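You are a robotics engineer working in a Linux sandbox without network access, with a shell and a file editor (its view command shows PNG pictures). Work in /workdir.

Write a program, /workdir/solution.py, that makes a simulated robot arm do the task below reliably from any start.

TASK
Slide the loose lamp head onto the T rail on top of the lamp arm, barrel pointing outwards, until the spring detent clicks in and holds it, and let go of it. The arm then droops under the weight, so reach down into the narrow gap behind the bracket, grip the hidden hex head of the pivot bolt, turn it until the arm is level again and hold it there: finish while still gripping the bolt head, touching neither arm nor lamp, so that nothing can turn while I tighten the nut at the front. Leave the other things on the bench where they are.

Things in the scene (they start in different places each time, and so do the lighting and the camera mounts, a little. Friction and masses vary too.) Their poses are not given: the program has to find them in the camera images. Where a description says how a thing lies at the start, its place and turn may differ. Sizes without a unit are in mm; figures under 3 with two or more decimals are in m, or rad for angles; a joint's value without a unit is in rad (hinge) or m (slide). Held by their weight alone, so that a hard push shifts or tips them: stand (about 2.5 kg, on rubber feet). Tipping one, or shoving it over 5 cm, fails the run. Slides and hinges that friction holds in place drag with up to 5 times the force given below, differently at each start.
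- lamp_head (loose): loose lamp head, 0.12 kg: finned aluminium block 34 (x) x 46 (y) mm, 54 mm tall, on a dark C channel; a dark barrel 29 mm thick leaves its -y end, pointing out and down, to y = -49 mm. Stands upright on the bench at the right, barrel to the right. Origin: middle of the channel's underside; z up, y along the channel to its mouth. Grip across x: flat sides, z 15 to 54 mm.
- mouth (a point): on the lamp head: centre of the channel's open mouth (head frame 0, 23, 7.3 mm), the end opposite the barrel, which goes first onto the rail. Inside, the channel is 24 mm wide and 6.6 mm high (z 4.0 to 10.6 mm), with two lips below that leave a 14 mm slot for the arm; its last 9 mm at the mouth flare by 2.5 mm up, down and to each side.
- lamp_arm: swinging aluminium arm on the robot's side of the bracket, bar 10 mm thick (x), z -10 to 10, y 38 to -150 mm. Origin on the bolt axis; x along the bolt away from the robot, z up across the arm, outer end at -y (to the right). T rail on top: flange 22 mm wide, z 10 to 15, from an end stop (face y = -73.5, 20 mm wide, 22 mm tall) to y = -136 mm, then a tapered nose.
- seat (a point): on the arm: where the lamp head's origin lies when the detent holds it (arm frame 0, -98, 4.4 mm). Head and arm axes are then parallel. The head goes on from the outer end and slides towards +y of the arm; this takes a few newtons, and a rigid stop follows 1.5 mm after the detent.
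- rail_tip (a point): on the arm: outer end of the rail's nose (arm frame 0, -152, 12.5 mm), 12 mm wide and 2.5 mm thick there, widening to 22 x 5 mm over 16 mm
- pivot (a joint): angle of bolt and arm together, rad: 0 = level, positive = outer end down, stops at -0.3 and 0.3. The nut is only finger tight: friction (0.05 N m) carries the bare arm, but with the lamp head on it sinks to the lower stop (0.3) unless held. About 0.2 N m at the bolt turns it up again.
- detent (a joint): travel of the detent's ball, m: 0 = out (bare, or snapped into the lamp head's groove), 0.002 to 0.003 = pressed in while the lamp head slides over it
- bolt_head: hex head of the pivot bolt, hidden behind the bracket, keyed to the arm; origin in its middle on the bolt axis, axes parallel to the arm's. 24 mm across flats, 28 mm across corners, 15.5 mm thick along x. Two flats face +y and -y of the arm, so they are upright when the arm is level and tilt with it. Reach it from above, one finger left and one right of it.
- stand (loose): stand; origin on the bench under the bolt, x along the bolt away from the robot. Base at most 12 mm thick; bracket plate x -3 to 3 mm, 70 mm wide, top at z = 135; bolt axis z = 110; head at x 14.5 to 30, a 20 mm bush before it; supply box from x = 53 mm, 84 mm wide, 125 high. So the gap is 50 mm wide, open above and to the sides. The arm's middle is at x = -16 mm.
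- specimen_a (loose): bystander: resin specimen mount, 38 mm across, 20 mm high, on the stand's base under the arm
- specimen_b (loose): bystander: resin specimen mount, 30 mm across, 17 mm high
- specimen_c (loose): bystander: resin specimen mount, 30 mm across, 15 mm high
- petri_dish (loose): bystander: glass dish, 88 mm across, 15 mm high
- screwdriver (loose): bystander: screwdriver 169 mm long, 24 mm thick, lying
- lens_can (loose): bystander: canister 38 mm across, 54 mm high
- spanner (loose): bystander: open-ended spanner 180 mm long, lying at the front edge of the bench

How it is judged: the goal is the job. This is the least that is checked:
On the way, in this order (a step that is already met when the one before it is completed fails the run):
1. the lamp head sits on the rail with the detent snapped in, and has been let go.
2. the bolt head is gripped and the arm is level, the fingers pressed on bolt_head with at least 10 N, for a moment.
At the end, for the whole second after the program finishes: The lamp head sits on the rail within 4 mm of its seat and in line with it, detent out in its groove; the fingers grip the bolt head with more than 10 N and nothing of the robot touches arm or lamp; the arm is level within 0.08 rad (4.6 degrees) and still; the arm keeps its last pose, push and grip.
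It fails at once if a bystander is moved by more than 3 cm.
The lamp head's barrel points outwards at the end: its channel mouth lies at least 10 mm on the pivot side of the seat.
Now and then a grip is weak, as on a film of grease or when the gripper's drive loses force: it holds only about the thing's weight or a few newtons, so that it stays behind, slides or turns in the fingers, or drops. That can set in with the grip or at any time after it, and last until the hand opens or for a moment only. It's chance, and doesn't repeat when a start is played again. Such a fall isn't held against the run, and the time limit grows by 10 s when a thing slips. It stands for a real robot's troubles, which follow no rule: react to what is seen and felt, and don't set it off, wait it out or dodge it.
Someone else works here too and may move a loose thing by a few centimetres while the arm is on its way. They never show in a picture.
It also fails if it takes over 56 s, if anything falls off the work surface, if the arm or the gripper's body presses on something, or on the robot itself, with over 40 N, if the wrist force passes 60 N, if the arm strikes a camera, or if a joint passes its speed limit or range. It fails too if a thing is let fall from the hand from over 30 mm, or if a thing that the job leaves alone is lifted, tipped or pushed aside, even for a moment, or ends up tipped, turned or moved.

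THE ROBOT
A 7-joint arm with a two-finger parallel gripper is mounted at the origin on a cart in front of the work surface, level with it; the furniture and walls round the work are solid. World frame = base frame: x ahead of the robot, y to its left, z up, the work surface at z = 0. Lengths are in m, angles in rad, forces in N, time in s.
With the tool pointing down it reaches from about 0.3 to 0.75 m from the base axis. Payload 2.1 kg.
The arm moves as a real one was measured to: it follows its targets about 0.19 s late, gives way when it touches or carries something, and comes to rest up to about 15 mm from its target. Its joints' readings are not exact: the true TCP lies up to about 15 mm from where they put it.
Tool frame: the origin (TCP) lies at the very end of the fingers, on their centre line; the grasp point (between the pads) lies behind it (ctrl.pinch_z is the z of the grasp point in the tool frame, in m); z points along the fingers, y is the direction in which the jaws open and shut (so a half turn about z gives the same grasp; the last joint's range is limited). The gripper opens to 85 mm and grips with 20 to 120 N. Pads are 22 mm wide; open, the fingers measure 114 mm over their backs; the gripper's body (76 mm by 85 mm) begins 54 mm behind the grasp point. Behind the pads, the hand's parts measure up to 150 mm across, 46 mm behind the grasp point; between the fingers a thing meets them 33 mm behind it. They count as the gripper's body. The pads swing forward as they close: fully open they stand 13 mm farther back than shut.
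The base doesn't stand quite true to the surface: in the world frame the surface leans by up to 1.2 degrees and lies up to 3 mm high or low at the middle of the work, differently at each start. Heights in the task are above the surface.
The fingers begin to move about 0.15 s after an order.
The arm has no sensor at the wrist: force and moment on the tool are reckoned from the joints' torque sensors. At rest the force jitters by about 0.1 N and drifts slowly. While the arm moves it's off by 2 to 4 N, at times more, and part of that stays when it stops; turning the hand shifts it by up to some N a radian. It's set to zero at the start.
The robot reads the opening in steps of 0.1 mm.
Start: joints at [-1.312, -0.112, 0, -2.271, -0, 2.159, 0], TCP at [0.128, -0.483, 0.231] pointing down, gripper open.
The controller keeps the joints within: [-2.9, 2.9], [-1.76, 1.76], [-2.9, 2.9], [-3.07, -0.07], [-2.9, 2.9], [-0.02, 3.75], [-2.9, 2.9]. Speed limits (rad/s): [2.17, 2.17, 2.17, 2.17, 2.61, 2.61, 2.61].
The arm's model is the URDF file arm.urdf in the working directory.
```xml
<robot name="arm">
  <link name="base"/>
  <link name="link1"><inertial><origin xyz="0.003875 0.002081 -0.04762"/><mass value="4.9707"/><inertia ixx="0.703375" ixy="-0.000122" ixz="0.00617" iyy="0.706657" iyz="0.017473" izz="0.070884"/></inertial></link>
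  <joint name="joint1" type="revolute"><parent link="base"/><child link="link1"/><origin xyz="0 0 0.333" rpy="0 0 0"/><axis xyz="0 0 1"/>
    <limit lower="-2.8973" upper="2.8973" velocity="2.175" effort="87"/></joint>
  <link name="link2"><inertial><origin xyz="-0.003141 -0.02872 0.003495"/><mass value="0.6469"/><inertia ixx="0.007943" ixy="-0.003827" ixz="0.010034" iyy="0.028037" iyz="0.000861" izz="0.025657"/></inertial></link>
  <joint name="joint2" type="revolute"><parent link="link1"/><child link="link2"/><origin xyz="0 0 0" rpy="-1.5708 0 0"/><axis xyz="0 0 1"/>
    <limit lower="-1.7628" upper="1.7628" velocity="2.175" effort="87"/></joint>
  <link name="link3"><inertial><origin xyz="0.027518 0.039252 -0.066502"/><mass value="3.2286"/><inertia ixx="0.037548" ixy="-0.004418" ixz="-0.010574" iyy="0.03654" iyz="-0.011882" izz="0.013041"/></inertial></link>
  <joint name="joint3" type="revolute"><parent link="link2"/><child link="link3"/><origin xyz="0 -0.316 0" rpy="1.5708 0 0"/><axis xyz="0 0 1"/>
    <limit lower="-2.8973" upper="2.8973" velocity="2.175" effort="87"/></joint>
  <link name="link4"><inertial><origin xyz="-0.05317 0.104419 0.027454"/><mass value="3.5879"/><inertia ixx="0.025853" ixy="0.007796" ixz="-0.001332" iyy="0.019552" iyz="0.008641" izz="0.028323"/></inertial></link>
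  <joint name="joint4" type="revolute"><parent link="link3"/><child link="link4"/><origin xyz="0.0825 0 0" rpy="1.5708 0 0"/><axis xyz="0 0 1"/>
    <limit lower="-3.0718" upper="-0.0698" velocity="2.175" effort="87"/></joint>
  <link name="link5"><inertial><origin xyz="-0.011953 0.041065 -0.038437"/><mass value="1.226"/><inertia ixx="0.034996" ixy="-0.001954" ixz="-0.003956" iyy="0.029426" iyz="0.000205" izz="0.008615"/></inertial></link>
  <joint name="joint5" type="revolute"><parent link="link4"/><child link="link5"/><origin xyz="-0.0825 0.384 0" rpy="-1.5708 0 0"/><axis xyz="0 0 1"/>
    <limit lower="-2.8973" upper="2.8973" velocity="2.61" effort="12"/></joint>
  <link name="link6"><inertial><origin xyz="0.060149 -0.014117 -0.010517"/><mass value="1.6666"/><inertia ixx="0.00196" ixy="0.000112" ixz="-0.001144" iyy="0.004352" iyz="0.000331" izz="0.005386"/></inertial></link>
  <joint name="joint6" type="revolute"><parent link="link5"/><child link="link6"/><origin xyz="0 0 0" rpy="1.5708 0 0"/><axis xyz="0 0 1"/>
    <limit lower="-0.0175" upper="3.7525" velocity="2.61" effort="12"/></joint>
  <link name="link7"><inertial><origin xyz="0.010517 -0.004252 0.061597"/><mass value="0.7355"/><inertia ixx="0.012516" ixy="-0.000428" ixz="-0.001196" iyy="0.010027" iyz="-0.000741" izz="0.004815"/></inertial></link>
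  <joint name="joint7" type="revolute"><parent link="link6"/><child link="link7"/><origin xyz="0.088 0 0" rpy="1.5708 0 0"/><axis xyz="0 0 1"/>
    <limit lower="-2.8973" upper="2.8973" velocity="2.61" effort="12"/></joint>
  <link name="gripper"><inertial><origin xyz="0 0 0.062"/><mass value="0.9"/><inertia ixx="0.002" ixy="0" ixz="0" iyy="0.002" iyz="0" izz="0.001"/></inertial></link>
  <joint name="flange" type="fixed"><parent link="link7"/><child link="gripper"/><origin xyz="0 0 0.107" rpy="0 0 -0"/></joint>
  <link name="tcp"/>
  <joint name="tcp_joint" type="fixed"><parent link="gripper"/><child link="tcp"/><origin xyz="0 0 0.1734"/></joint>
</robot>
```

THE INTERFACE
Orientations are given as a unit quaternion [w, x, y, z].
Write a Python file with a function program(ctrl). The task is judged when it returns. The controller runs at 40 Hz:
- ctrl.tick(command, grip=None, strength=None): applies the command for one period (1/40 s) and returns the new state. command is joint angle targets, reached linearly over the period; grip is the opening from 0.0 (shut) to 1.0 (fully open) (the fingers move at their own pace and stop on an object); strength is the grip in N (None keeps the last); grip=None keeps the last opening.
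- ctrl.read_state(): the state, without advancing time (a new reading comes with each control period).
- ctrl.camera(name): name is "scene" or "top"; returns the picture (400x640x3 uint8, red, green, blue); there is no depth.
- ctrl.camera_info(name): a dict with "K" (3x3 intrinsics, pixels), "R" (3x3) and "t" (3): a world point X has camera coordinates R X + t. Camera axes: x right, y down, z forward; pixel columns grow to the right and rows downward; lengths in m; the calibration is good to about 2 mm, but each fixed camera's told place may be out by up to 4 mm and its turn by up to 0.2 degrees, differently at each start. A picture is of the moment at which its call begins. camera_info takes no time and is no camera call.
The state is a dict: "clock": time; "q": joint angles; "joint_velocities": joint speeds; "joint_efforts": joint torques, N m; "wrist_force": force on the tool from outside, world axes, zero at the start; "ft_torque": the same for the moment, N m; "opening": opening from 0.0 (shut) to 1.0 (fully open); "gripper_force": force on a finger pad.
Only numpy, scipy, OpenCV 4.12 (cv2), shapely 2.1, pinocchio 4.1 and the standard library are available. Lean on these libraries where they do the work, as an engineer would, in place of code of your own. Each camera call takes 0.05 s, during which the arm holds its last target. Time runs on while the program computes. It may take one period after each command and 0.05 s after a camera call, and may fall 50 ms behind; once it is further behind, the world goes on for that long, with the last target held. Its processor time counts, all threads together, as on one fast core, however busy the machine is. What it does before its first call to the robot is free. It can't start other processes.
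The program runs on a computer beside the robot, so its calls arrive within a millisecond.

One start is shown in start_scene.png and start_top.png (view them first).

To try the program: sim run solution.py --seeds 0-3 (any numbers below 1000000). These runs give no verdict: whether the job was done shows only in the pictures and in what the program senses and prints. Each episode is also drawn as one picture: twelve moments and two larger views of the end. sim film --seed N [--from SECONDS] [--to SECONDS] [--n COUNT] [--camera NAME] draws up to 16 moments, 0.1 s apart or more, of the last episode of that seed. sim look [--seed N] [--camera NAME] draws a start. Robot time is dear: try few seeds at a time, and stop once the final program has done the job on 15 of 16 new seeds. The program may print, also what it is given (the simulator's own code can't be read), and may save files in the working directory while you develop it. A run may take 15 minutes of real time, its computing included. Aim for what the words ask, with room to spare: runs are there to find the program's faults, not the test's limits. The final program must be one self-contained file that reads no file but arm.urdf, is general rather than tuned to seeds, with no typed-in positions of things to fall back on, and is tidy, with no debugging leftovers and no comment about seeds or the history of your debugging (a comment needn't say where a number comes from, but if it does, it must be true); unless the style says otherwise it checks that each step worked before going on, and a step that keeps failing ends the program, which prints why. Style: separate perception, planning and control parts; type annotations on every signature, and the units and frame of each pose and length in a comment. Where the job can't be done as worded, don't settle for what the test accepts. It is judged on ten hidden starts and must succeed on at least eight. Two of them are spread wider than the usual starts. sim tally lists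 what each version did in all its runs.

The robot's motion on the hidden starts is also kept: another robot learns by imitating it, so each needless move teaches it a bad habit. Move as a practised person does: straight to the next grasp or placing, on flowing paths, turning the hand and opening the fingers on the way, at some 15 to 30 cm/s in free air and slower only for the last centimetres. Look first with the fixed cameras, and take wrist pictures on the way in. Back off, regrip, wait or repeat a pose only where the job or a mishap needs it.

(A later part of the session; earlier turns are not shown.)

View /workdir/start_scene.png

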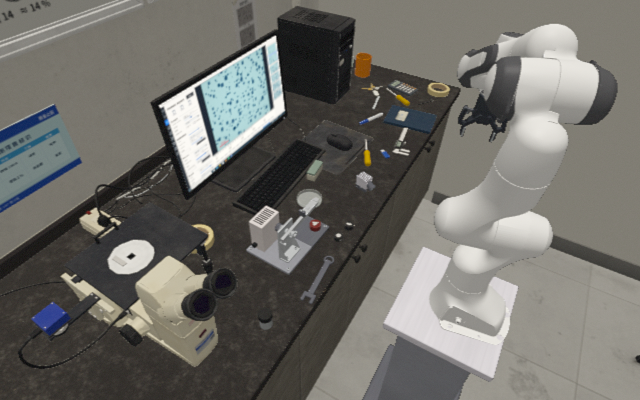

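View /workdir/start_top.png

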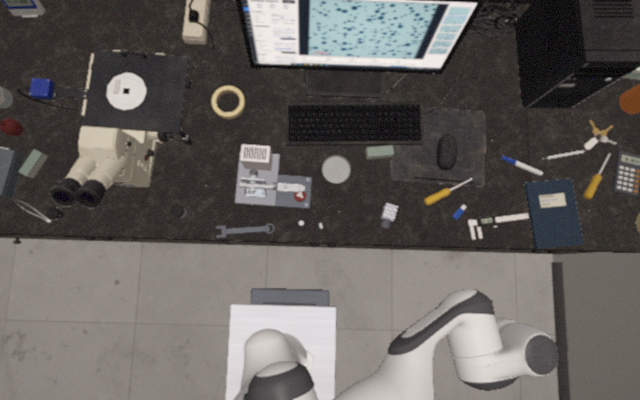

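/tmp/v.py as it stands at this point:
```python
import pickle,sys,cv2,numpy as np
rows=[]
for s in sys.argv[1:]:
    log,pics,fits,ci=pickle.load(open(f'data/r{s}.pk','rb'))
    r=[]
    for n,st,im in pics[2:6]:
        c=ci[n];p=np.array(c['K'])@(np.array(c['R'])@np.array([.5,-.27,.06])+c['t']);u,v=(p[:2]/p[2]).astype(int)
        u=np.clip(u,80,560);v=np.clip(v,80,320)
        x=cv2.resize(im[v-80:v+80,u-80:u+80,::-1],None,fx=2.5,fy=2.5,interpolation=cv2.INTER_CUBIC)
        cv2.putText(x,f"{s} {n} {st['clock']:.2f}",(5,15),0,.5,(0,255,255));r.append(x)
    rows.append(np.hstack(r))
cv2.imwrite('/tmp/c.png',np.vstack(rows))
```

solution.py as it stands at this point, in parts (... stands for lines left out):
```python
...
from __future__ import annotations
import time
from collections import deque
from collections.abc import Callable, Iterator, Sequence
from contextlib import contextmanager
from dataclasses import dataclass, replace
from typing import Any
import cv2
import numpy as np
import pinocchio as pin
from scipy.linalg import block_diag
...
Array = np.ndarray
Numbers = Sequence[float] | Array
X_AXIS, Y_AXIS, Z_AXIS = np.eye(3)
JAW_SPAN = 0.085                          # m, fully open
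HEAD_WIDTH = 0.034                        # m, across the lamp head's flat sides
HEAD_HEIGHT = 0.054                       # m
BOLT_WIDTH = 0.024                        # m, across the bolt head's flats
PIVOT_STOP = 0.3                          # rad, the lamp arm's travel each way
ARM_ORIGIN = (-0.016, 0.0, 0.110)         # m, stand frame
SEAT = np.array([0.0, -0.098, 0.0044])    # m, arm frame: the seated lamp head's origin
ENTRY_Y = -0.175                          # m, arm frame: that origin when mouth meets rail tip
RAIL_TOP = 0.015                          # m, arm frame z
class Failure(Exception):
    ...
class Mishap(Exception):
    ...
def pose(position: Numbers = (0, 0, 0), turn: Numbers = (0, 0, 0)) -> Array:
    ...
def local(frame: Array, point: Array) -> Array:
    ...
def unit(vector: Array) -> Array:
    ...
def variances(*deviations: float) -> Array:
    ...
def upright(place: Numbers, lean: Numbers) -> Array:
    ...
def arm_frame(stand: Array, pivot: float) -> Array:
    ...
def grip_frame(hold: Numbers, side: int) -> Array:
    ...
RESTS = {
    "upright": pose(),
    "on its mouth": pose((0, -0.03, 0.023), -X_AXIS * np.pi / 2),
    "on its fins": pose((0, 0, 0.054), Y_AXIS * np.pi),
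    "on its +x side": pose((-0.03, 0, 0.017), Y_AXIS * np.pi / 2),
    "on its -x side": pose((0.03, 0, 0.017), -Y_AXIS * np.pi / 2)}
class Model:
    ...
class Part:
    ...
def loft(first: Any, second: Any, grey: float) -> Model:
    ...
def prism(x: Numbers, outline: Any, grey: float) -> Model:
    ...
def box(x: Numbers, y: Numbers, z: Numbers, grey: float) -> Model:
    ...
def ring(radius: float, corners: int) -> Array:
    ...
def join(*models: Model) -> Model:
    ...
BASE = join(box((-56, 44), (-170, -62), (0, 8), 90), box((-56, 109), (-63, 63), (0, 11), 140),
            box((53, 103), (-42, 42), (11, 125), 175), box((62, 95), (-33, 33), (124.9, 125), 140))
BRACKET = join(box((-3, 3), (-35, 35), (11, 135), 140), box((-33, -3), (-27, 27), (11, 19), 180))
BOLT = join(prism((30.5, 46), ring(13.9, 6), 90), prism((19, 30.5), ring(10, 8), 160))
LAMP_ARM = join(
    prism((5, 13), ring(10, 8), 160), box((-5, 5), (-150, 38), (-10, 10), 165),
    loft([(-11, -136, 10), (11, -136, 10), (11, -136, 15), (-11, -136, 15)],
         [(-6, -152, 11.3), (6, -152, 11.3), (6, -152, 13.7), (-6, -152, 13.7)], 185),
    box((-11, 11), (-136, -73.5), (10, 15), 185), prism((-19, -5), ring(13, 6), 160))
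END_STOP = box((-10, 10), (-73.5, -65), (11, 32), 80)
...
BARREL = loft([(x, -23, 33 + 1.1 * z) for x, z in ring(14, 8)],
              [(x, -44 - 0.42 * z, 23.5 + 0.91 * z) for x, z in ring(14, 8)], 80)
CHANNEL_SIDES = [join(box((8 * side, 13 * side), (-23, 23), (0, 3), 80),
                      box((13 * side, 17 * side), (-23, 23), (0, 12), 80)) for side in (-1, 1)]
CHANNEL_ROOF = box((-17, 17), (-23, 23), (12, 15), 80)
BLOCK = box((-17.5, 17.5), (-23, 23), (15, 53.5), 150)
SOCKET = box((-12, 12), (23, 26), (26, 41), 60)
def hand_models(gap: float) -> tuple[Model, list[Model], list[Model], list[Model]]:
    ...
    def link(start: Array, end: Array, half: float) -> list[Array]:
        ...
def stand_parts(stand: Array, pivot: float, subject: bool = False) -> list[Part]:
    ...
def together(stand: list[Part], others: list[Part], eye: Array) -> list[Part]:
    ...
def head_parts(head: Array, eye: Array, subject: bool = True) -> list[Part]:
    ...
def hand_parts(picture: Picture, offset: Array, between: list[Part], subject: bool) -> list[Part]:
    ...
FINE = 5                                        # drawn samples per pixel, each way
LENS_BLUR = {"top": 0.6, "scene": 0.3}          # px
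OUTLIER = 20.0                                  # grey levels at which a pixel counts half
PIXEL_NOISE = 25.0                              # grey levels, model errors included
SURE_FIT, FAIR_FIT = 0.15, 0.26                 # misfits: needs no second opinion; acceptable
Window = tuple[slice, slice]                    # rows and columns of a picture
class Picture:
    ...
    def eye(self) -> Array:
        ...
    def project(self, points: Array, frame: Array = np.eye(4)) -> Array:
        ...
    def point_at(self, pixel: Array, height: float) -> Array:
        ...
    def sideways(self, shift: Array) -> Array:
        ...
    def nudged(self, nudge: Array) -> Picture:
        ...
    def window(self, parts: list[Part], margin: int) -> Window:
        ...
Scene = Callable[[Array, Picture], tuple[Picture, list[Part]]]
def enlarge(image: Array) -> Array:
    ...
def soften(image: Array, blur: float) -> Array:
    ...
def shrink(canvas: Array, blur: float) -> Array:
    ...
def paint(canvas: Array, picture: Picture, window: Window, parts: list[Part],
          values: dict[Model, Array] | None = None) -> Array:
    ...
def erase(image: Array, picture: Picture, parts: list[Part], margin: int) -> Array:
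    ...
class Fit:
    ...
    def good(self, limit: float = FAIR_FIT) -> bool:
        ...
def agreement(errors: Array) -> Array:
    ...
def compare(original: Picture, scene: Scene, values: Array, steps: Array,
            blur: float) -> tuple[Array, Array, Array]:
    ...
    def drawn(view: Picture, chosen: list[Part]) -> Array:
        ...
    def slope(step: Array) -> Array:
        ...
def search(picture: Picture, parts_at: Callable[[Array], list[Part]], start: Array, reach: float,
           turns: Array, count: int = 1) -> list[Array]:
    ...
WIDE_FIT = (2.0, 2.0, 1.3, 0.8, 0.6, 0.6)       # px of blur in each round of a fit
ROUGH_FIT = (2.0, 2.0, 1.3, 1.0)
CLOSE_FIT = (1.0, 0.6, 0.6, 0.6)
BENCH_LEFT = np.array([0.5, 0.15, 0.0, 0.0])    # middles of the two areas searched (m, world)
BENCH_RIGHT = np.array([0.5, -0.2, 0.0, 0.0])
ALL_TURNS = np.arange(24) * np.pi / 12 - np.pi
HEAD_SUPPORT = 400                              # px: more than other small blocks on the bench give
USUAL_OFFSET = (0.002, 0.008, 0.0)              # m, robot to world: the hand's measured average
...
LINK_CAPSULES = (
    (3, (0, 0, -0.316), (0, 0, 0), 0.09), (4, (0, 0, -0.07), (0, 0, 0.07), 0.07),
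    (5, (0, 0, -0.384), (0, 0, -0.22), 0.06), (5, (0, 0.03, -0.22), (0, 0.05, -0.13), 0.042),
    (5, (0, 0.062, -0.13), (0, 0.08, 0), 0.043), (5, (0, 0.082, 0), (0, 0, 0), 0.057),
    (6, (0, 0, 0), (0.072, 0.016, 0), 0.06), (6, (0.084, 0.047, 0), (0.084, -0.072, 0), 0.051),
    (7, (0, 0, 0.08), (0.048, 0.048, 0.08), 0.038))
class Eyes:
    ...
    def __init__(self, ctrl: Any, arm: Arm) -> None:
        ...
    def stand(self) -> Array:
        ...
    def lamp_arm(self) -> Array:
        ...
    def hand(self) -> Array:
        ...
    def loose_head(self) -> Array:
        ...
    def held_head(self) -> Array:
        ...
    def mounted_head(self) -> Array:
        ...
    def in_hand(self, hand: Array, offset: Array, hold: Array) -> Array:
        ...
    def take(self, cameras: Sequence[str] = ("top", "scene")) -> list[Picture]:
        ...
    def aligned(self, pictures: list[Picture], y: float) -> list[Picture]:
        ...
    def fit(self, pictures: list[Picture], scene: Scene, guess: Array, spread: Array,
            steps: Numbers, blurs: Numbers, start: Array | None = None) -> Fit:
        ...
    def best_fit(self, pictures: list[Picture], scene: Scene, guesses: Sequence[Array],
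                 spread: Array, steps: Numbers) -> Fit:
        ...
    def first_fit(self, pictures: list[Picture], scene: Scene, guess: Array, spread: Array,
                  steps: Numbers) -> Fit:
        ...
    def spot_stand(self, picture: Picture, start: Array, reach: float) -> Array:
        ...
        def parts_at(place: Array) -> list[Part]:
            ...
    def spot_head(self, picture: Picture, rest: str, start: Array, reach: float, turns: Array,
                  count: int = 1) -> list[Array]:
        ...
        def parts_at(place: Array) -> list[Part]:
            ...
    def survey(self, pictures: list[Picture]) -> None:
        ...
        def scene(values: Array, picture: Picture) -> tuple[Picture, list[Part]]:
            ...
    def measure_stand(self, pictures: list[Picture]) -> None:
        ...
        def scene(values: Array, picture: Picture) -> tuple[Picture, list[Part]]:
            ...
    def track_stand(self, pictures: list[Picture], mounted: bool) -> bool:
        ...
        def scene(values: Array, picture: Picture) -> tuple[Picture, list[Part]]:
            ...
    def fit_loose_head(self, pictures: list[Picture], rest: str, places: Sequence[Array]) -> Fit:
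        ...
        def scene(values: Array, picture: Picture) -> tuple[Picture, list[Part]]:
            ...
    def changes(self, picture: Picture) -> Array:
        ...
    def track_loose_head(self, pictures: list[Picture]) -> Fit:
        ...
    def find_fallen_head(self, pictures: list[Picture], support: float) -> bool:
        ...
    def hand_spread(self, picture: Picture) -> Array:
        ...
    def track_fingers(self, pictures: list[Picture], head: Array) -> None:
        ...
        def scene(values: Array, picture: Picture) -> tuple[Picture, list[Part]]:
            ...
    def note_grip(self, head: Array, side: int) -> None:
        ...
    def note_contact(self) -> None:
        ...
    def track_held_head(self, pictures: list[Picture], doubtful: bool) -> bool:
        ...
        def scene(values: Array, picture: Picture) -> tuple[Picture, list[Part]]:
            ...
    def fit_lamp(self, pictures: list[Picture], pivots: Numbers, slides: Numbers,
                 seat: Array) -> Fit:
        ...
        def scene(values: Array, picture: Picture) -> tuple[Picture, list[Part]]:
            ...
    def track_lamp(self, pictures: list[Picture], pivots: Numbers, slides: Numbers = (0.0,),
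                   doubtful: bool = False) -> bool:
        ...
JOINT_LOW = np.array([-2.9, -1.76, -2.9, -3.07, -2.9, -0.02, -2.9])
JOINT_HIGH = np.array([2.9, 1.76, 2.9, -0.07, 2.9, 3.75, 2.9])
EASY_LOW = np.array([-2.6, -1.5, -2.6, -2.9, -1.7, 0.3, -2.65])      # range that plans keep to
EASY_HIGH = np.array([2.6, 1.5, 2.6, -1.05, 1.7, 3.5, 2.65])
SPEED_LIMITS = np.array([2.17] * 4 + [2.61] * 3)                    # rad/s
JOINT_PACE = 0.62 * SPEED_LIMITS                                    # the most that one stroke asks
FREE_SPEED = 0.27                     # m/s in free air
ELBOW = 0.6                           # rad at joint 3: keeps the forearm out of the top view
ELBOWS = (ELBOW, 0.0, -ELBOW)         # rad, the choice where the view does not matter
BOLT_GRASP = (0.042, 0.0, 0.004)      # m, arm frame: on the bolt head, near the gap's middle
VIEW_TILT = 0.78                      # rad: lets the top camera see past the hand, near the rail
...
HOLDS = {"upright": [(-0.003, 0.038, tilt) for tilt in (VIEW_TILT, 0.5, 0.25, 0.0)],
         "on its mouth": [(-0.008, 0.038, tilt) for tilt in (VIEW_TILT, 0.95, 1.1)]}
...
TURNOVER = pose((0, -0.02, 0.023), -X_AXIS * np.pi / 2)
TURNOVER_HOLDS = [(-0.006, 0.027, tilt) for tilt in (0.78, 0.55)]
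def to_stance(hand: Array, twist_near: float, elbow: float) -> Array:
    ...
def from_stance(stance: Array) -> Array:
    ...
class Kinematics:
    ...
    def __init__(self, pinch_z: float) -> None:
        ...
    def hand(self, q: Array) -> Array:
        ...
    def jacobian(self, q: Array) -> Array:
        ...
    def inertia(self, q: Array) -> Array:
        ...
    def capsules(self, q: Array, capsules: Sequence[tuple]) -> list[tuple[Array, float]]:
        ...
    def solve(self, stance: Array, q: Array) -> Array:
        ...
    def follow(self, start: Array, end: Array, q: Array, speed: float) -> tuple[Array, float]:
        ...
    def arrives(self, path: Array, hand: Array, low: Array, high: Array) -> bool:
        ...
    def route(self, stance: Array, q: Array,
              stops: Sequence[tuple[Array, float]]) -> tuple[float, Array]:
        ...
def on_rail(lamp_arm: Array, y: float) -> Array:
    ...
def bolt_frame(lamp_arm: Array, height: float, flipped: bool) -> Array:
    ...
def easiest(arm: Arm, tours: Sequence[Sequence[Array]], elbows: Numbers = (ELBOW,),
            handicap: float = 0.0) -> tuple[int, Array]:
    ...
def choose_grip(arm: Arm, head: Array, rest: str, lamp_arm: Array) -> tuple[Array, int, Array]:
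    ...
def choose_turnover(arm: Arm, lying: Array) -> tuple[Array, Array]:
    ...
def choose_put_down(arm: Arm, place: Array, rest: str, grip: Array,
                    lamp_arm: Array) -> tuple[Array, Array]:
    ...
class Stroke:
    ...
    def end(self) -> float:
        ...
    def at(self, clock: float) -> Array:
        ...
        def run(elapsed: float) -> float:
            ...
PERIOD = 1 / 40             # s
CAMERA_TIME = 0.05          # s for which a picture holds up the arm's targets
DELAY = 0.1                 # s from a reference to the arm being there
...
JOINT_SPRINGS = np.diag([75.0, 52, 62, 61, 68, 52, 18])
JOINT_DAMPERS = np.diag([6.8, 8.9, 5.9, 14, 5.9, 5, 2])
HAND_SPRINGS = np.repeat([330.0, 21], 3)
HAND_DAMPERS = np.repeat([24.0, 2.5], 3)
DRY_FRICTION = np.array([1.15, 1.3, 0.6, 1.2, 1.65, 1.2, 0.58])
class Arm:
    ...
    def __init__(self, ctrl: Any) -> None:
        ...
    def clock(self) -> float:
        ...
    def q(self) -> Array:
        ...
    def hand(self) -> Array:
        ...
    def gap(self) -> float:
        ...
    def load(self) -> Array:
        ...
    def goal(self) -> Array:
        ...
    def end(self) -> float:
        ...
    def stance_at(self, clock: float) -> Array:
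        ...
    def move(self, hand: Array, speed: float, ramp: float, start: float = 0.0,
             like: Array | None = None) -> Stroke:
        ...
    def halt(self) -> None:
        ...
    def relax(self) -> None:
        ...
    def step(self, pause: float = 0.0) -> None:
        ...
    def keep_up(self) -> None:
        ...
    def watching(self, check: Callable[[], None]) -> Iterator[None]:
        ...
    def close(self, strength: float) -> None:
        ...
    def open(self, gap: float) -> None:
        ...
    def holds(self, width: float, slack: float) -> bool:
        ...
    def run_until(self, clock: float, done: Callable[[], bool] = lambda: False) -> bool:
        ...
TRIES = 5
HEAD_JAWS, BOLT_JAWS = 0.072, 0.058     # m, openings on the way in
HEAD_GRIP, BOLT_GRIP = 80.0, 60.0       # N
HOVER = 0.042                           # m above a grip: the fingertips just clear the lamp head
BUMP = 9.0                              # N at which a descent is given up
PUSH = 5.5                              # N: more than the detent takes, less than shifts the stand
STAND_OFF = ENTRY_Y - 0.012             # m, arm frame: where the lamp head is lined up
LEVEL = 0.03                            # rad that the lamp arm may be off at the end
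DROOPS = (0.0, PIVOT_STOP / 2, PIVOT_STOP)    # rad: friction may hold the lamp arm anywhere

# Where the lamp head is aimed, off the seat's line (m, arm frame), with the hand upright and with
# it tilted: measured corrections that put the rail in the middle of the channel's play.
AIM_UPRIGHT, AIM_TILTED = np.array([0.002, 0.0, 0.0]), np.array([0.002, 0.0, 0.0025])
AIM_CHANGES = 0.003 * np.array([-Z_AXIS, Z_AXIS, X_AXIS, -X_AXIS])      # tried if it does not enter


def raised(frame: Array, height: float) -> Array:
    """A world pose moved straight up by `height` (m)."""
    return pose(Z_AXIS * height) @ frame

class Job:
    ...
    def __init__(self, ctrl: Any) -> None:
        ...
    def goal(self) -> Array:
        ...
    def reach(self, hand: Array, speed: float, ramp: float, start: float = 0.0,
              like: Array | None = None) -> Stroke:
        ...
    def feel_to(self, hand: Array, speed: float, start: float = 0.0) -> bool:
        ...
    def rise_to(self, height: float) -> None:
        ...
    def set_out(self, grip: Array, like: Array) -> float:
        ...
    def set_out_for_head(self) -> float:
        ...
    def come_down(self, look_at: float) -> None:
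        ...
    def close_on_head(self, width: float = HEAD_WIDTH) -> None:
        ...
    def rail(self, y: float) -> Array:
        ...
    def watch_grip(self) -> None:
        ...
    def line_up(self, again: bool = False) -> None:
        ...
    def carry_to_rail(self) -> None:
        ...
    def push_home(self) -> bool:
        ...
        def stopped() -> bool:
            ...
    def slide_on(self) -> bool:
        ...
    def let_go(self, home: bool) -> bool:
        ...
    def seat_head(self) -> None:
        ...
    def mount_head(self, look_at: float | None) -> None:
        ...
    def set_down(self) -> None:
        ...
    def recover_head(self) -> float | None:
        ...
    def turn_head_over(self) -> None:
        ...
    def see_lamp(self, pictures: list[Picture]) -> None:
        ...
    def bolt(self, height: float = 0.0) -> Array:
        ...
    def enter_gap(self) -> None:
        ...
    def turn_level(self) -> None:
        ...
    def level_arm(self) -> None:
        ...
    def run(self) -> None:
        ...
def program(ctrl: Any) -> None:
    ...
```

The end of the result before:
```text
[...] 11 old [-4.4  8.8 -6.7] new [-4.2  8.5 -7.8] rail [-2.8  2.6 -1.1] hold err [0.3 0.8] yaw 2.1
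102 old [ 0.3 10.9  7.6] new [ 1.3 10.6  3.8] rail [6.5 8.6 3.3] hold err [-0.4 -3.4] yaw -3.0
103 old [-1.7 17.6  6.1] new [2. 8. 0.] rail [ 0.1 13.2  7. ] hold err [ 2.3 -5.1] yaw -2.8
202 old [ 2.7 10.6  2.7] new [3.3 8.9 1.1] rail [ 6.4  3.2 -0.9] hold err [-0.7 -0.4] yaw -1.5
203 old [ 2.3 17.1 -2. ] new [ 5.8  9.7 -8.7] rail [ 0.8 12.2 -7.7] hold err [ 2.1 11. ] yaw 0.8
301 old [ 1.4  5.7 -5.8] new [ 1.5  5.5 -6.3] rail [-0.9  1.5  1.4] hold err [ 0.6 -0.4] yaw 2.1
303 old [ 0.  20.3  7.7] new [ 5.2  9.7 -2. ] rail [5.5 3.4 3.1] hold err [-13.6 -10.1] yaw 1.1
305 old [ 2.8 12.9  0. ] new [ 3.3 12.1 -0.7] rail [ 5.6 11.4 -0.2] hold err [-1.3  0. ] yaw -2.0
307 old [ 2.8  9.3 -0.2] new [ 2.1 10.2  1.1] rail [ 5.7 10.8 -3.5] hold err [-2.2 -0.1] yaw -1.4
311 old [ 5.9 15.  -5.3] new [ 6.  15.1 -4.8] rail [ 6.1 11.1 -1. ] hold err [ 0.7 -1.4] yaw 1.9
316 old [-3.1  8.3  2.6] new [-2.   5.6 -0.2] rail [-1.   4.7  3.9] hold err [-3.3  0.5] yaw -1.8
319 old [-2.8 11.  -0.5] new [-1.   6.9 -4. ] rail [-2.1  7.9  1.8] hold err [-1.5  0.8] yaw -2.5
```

```bash
cd /workdir && python - <<'E'
exec(open('dev/ed.py').read())
rep('''X_AXIS, -X_AXIS])      # tried if it does not enter''','''X_AXIS, -X_AXIS])    # tried if it does not enter''')
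save()
E
awk 'length>100{print FNR": "length": "$0}' solution.py; sim run solution.py --seeds 400-403
```

```text
seed 400: ran (19.7 s, 0.75 s of it while the program computed)
  peaks (forces smoothed over 0.04 s; joint_speed as a share of its limit): {'wrist_N': 7.06, 'joint_speed': 0.69}
  printed:
    the lamp head did not go onto the rail; lining it up again
    holding: lamp arm +1.0 degrees from level, lamp head -1.0 mm from its seat, grip 60 N
seed 401: ran (13.73 s, 0.53 s of it while the program computed)
  peaks (forces smoothed over 0.04 s; joint_speed as a share of its limit): {'wrist_N': 7.55, 'joint_speed': 0.58}; upsets: ['lamp_head was moved 19 mm at 1.8 s']
  printed:
    holding: lamp arm +0.2 degrees from level, lamp head +1.2 mm from its seat, grip 59 N
seed 402: ran (15.94 s, 0.69 s of it while the program computed)
  peaks (forces smoothed over 0.04 s; joint_speed as a share of its limit): {'wrist_N': 6.25, 'joint_speed': 0.77}; upsets: ['lamp_head was moved 20 mm at 1.2 s']
  printed:
    holding: lamp arm -0.0 degrees from level, lamp head -0.8 mm from its seat, grip 59 N
seed 403: ran (16.85 s, 0.53 s of it while the program computed)
  peaks (forces smoothed over 0.04 s; joint_speed as a share of its limit): {'wrist_N': 7.55, 'joint_speed': 0.6}; upsets: ['lamp_head was moved 28 mm at 1.7 s']
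  printed:
    holding: lamp arm +1.4 degrees from level, lamp head +1.3 mm from its seat, grip 59 N
seed 400 drawn, picture: /workdir/pics/film_101_400.png
seed 401 drawn, picture: /workdir/pics/film_101_401.png
seed 402 drawn, picture: /workdir/pics/film_101_402.png
seed 403 drawn, picture: /workdir/pics/film_101_403.png
4 run
```

```bash
cd /workdir && sim run solution.py --seeds 404-407
```

View /workdir/pics/film_101_400.png

```text
seed 404: ran (14.57 s, 0.47 s of it while the program computed)
  peaks (forces smoothed over 0.04 s; joint_speed as a share of its limit): {'wrist_N': 8.24, 'joint_speed': 0.62}; upsets: ['lamp_head was moved 27 mm at 1.6 s']
  printed:
    holding: lamp arm +0.2 degrees from level, lamp head +0.4 mm from its seat, grip 61 N
seed 405: ran (14.58 s, 0.46 s of it while the program computed)
  peaks (forces smoothed over 0.04 s; joint_speed as a share of its limit): {'wrist_N': 9.01, 'joint_speed': 0.53}
  printed:
    holding: lamp arm +1.7 degrees from level, lamp head +2.4 mm from its seat, grip 59 N
seed 406: ran (14.85 s, 0.5 s of it while the program computed)
  peaks (forces smoothed over 0.04 s; joint_speed as a share of its limit): {'wrist_N': 9.12, 'joint_speed': 0.56}
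  printed:
    holding: lamp arm +1.5 degrees from level, lamp head +1.3 mm from its seat, grip 59 N
seed 407: ran (15.87 s, 0.47 s of it while the program computed)
  peaks (forces smoothed over 0.04 s; joint_speed as a share of its limit): {'wrist_N': 7.47, 'joint_speed': 0.62}
  printed:
    holding: lamp arm +0.6 degrees from level, lamp head -0.6 mm from its seat, grip 59 N
seed 404 drawn, picture: /workdir/pics/film_105_404.png
seed 405 drawn, picture: /workdir/pics/film_105_405.png
seed 406 drawn, picture: /workdir/pics/film_105_406.png
seed 407 drawn, picture: /workdir/pics/film_105_407.png
4 run
```

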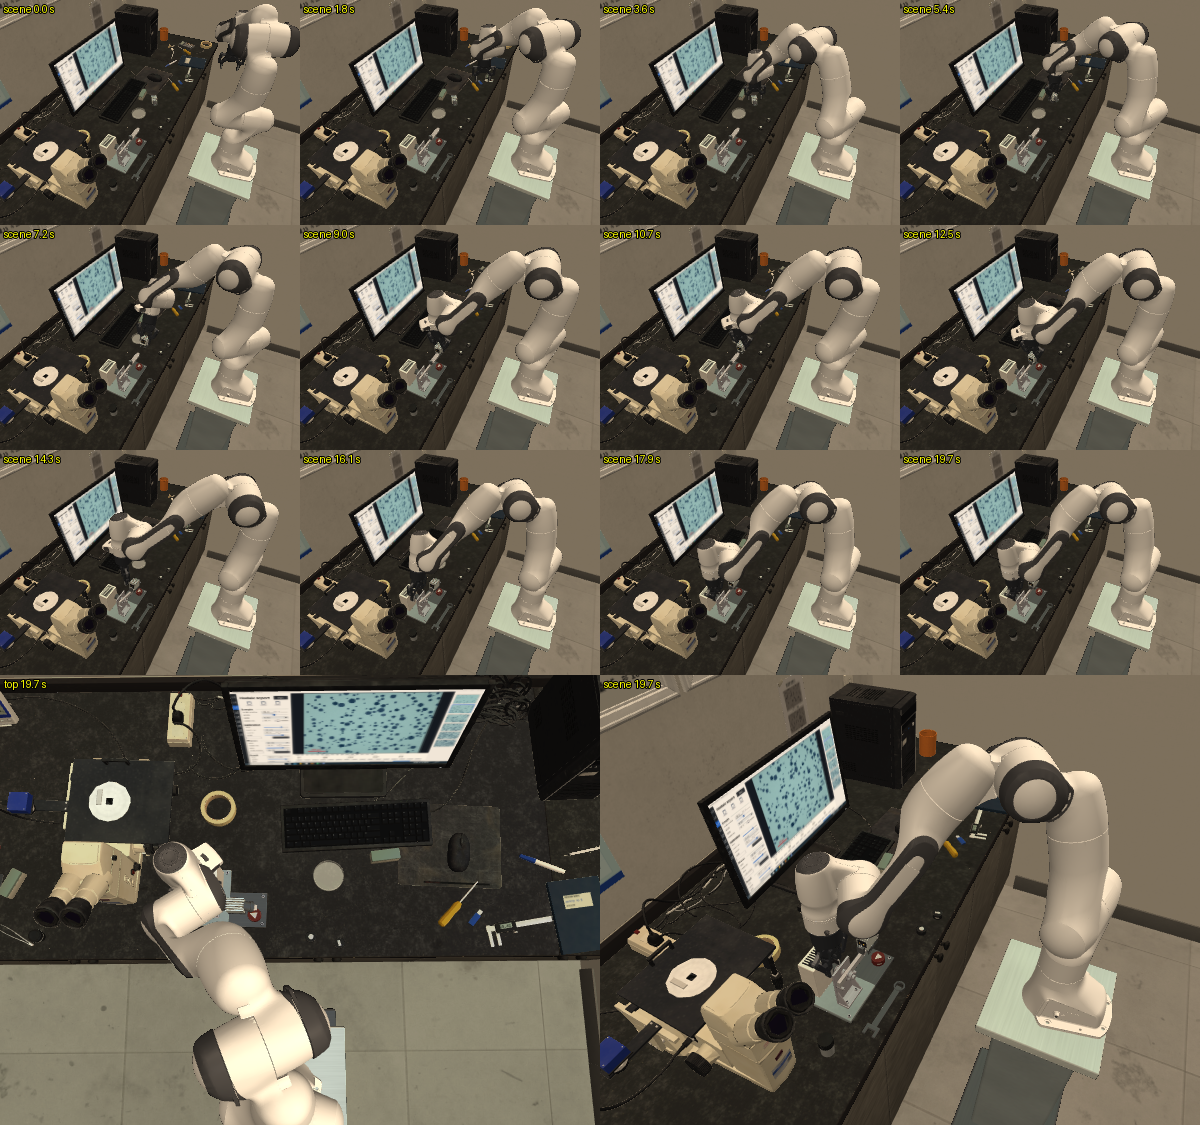

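```bash
cd /workdir && sim run solution.py --seeds 408-411 | grep -v drawn; sim run solution.py --seeds 412-415 | grep -v drawn; sim tally | tail -3
```

```text
seed 408: ran (15.75 s, 0.47 s of it while the program computed)
  peaks (forces smoothed over 0.04 s; joint_speed as a share of its limit): {'wrist_N': 6.95, 'joint_speed': 0.57}; upsets: ['lamp_head was moved 26 mm at 1.6 s']
  printed:
    holding: lamp arm +0.8 degrees from level, lamp head -0.1 mm from its seat, grip 59 N
seed 409: ran (15.22 s, 0.47 s of it while the program computed)
  peaks (forces smoothed over 0.04 s; joint_speed as a share of its limit): {'wrist_N': 7.66, 'joint_speed': 0.53}
  printed:
    holding: lamp arm +1.1 degrees from level, lamp head -0.7 mm from its seat, grip 59 N
seed 410: ran (15.35 s, 0.53 s of it while the program computed)
  peaks (forces smoothed over 0.04 s; joint_speed as a share of its limit): {'wrist_N': 8.7, 'joint_speed': 0.54}
  printed:
    holding: lamp arm +1.5 degrees from level, lamp head +1.2 mm from its seat, grip 59 N
seed 411: ran (14.27 s, 0.42 s of it while the program computed)
  peaks (forces smoothed over 0.04 s; joint_speed as a share of its limit): {'wrist_N': 9.05, 'joint_speed': 0.59}; upsets: ['lamp_head was moved 29 mm at 1.8 s']
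  printed:
    holding: lamp arm +1.2 degrees from level, lamp head +1.2 mm from its seat, grip 60 N
4 run
seed 412: ran (15.36 s, 0.58 s of it while the program computed)
  peaks (forces smoothed over 0.04 s; joint_speed as a share of its limit): {'wrist_N': 10.51, 'joint_speed': 0.62}
  printed:
    holding: lamp arm +0.7 degrees from level, lamp head +1.6 mm from its seat, grip 59 N
seed 413: ran (12.85 s, 0.38 s of it while the program computed)
  peaks (forces smoothed over 0.04 s; joint_speed as a share of its limit): {'wrist_N': 8.85, 'joint_speed': 0.73}; upsets: ['lamp_head was moved 29 mm at 1.8 s']
  printed:
    stopped: the next pose is out of the arm's reach
seed 414: ran (16.64 s, 0.52 s of it while the program computed)
  peaks (forces smoothed over 0.04 s; joint_speed as a share of its limit): {'wrist_N': 7.72, 'joint_speed': 0.62}
  printed:
    holding: lamp arm +0.8 degrees from level, lamp head +0.1 mm from its seat, grip 60 N
seed 415: ran (15.65 s, 0.5 s of it while the program computed)
  peaks (forces smoothed over 0.04 s; joint_speed as a share of its limit): {'wrist_N': 7.61, 'joint_speed': 0.6}
  printed:
    holding: lamp arm +1.5 degrees from level, lamp head -0.5 mm from its seat, grip 59 N
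4 run
version 15, dev/grab2.py: 24 runs, on seeds 300-323; peak wrist force 0 N, highest fall 0 mm, largest shift of a thing to be left alone 0 mm
version 16, dev/wrap_hold.py: 2 runs, on seeds 303,319; peak wrist force 9 N, highest fall 0 mm, largest shift of a thing to be left alone 0 mm
version 17, solution.py as it stands: 16 runs, on seeds 400-415; peak wrist force 10 N, highest fall 1 mm, largest shift of a thing to be left alone 1 mm
```

```bash
cd /workdir && ls -t pics | head -8; cp $(ls -t pics/film_*_413.png | head -1) /tmp/f413.png; sim film --seed 413 --from 4 --to 12.8 --n 12 --camera top
```

View /tmp/f413.png

```text
film_113_415.png
film_113_414.png
film_113_413.png
film_113_412.png
film_109_411.png
film_109_410.png
film_109_409.png
film_109_408.png
picture: /workdir/pics/part_1_413.png
```

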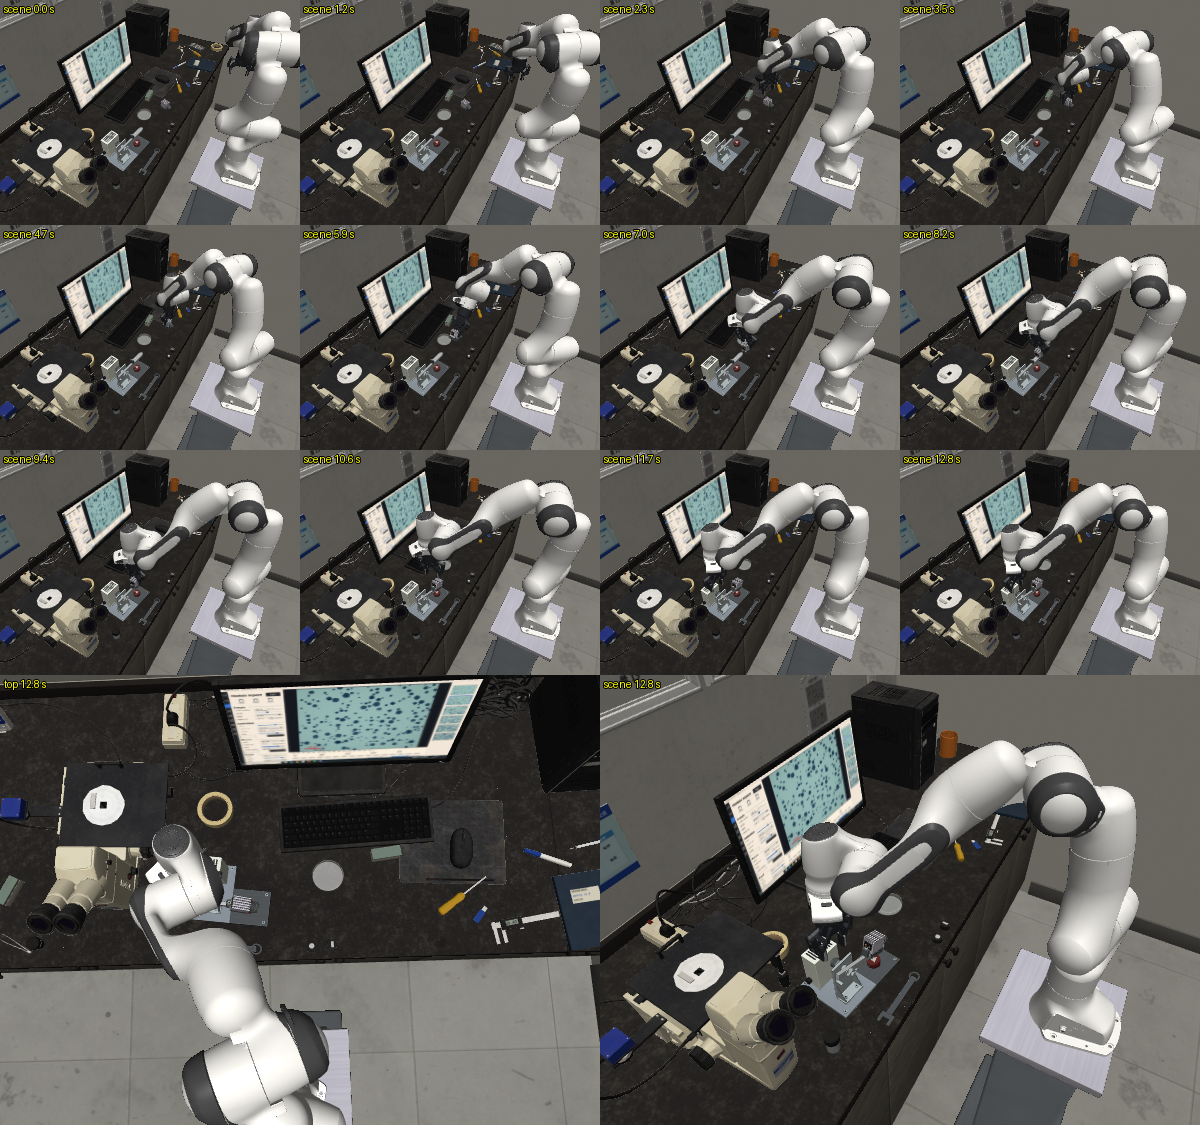

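```bash
cd /workdir && cat > /tmp/p6.py <<'E'
import sys;sys.path.insert(0,'.')
import solution as sol,pickle,numpy as np,itertools,collections
np.set_printoptions(suppress=True,linewidth=190,precision=2)
st=pickle.load(open('data/s0.pkl','rb'))['state']
class C:
    pinch_z=-.0187
    def read_state(s):return st
rng=np.random.default_rng(0);W=float(sys.argv[1]);cnt=collections.Counter();ch=[]
for n in range(int(sys.argv[2])):
    u=lambda c,h:c+h*W*rng.uniform(-1,1)
    S=sol.upright([u(.525,.05),u(.17,.07),0,u(0,.15)],[0,0]);LA=sol.arm_frame(S,rng.uniform(-.08,.08))
    H=sol.upright([u(.48,.065),u(-.27,.12),0,rng.uniform(-3.14,3.14)],[0,0]);a=sol.Arm(C());stage='grip'
    def go(h,like=None):a.move(h,.2,.4,like=like);a.base=a.goal;a.strokes=[]
    try:
        g,side,stn=sol.choose_grip(a,H,'upright',LA);go(sol.raised(H@g,.1),stn);stage='down';go(H@g)
        stage='carry';far=sol.on_rail(LA,sol.ENTRY_Y-.075)@sol.grip_frame((-.003,.038,sol.VIEW_TILT),side);stn=sol.easiest(a,[[far]])[1]
        go(sol.raised(H@g,.07));go(far,stn);stage='rail';go(sol.on_rail(LA,-.187)@g);go(sol.on_rail(LA,-.07)@g);go(sol.raised(sol.on_rail(LA,-.098)@g,.065))
        stage='bolt';L1=sol.arm_frame(S,rng.uniform(-.05,.3))
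        if hasattr(sol,'choose_way_round'):i,stn=sol.choose_way_round(a,S,L1)
        else:i,stn=sol.easiest(a,[[sol.bolt_frame(L1,.09,f)] for f in(False,True)])
        go(sol.bolt_frame(L1,.09,i),stn);q=a.goal_q;stage='gap';L2=sol.arm_frame(S,.3)
        go(sol.bolt_frame(L2,.05,i));go(sol.bolt_frame(L2,0,i));stage='turn';go(sol.bolt_frame(sol.arm_frame(S,0),0,i));cnt['ok']+=1;ch.append(int(i))
    except sol.Failure:
        cnt[stage]+=1;ch.append(-1)
        if cnt[stage]<5:print(stage,'stand',S[:2,3],'%.2f'%np.arctan2(S[1,0],S[0,0]),'head',H[:2,3],'%.1f'%np.arctan2(H[1,0],H[0,0]),'side',side,'tilt %.2f'%np.arctan2(g[1,2],-g[2,2]),a.goal_q)
print(cnt)
E
python /tmp/p6.py 1 400; python /tmp/p6.py 1.6 400
```

```text
gap stand [0.55 0.18] -0.09 head [ 0.48 -0.19] -1.8 side 1 tilt -0.00 [-0.24  0.31  0.6  -1.91 -0.23  2.15 -2.58]
gap stand [0.5  0.22] -0.05 head [ 0.43 -0.25] -2.5 side 1 tilt -0.00 [-0.18  0.18  0.6  -2.07 -0.13  2.22 -2.6 ]
gap stand [0.57 0.22] -0.12 head [ 0.48 -0.19] -2.0 side 1 tilt -0.00 [-0.2   0.37  0.6  -1.85 -0.23  2.15 -2.53]
gap stand [0.57 0.19] -0.04 head [ 0.43 -0.32] -2.9 side 1 tilt -0.00 [-0.24  0.36  0.6  -1.86 -0.23  2.14 -2.65]
Counter({'ok': 396, 'gap': 4})
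gap stand [0.52 0.22] -0.15 head [ 0.39 -0.18] -2.6 side 1 tilt -0.00 [-0.23  0.21  0.6  -2.06 -0.05  2.27 -2.6 ]
gap stand [0.57 0.19] -0.15 head [ 0.48 -0.15] -1.8 side 1 tilt -0.00 [-0.22  0.37  0.6  -1.83 -0.27  2.12 -2.51]
gap stand [0.49 0.25] -0.09 head [ 0.4  -0.24] -2.5 side 1 tilt -0.00 [-0.13  0.18  0.6  -2.08 -0.12  2.22 -2.51]
gap stand [0.6 0.2] -0.06 head [ 0.4  -0.34] -2.9 side 1 tilt -0.00 [-0.21  0.45  0.6  -1.72 -0.29  2.09 -2.59]
Counter({'ok': 395, 'gap': 5})
```

```bash
cd /workdir && python - <<'E'
import cv2,glob,os,numpy as np
T=[]
for s in range(400,416):
    f=max(glob.glob(f'pics/film_*_{s}.png'),key=os.path.getmtime);im=cv2.imread(f)
    x=cv2.resize(im[880:1040,770:930],None,fx=2.4,fy=2.4,interpolation=cv2.INTER_CUBIC);cv2.putText(x,str(s),(4,18),0,.6,(0,255,255),2);T.append(x)
cv2.imwrite('/tmp/c.png',np.vstack([np.hstack(T[i:i+4]) for i in range(0,16,4)]))
E
grep -n -i -e seed -e debug -e 'open(' -e TODO solution.py; sim tally | tail -1
```

View /tmp/c.png

```text
1177:    def open(self, gap: float) -> None:
1392:        arm.open(BOLT_JAWS)
1461:        arm.open(JAW_SPAN if arm.gap > HEAD_HEIGHT - 0.004 and closed else HEAD_JAWS)
1491:        arm.open(JAW_SPAN)
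1562:                arm.open(BOLT_JAWS)
version 17, solution.py as it stands: 16 runs, on seeds 400-415; peak wrist force 10 N, highest fall 1 mm, largest shift of a thing to be left alone 1 mm
```

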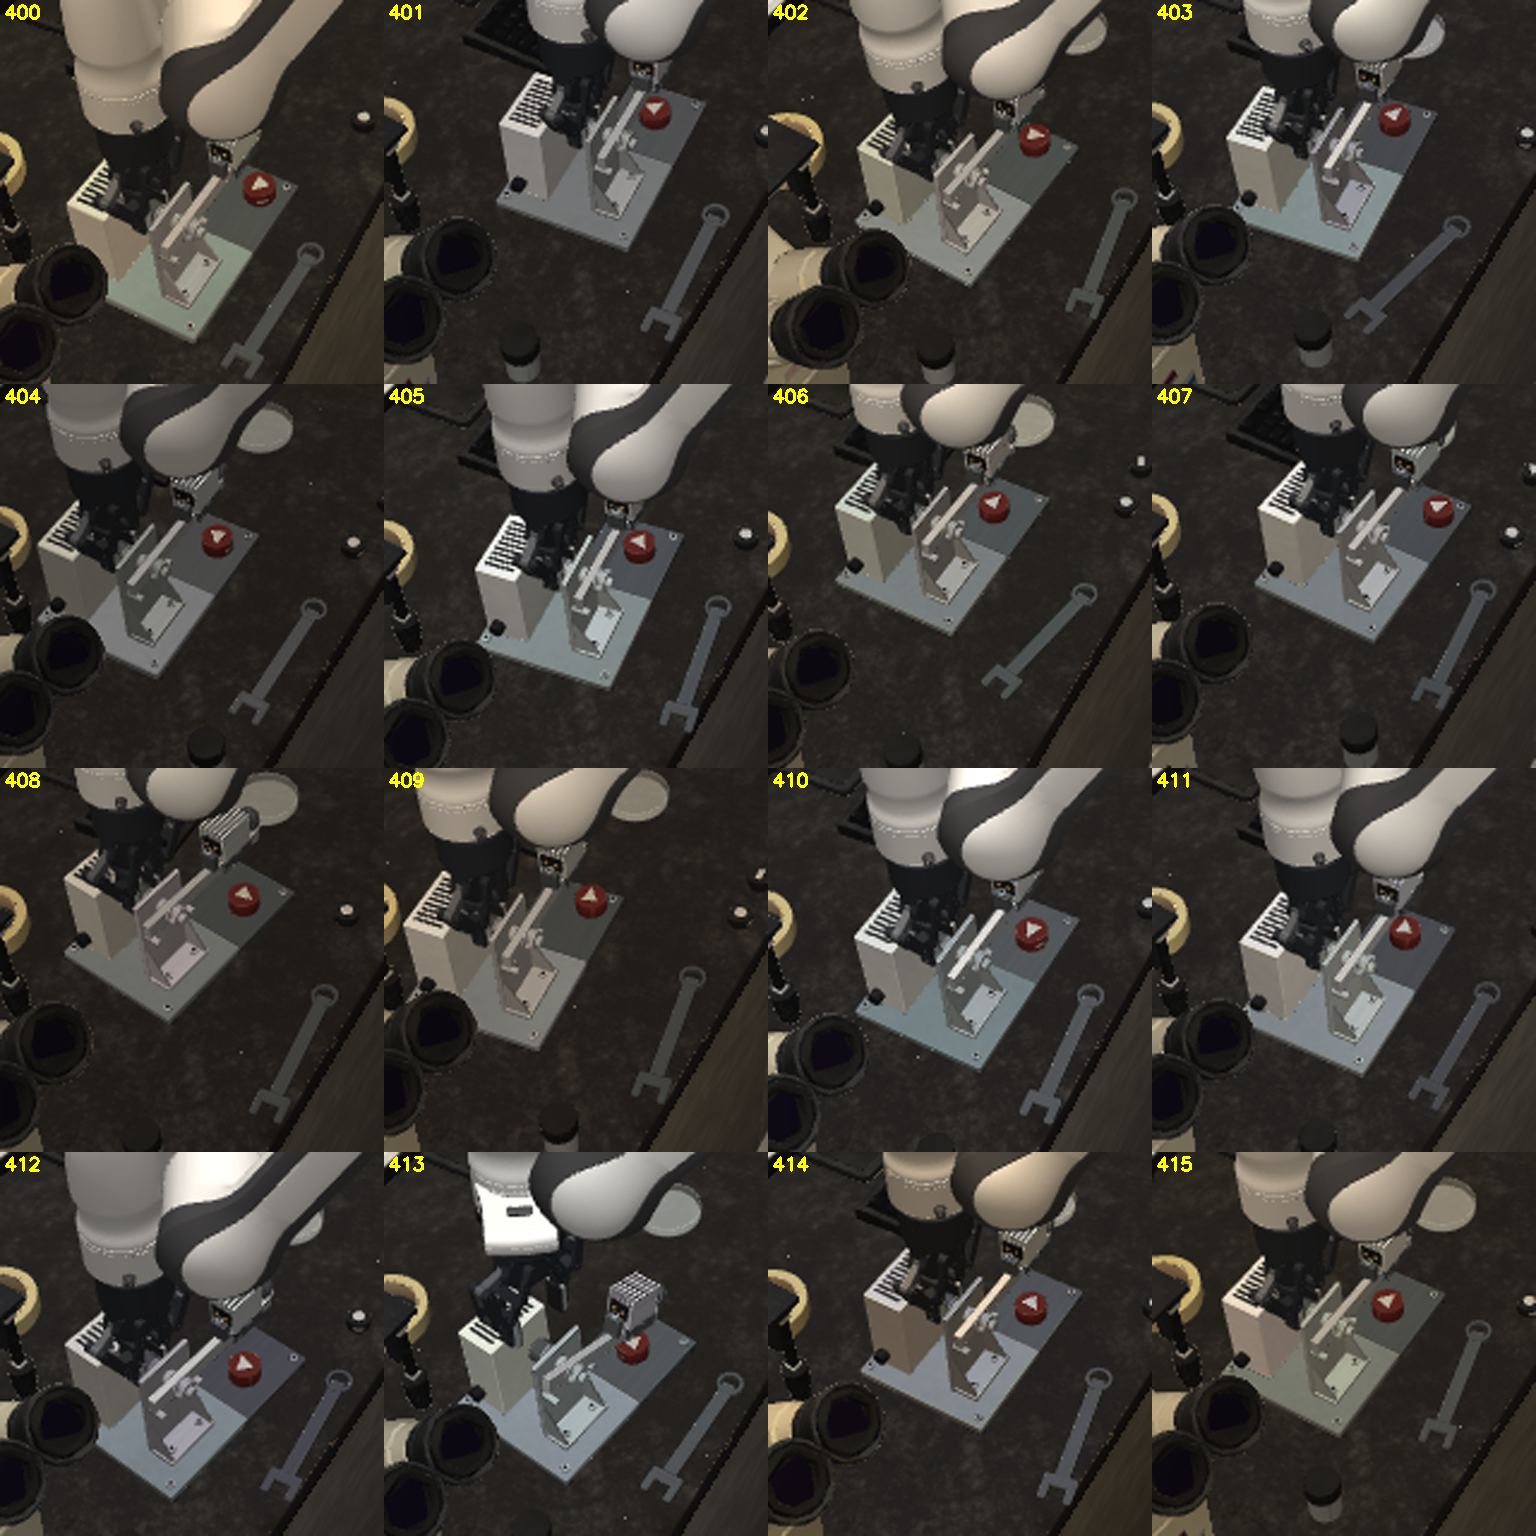

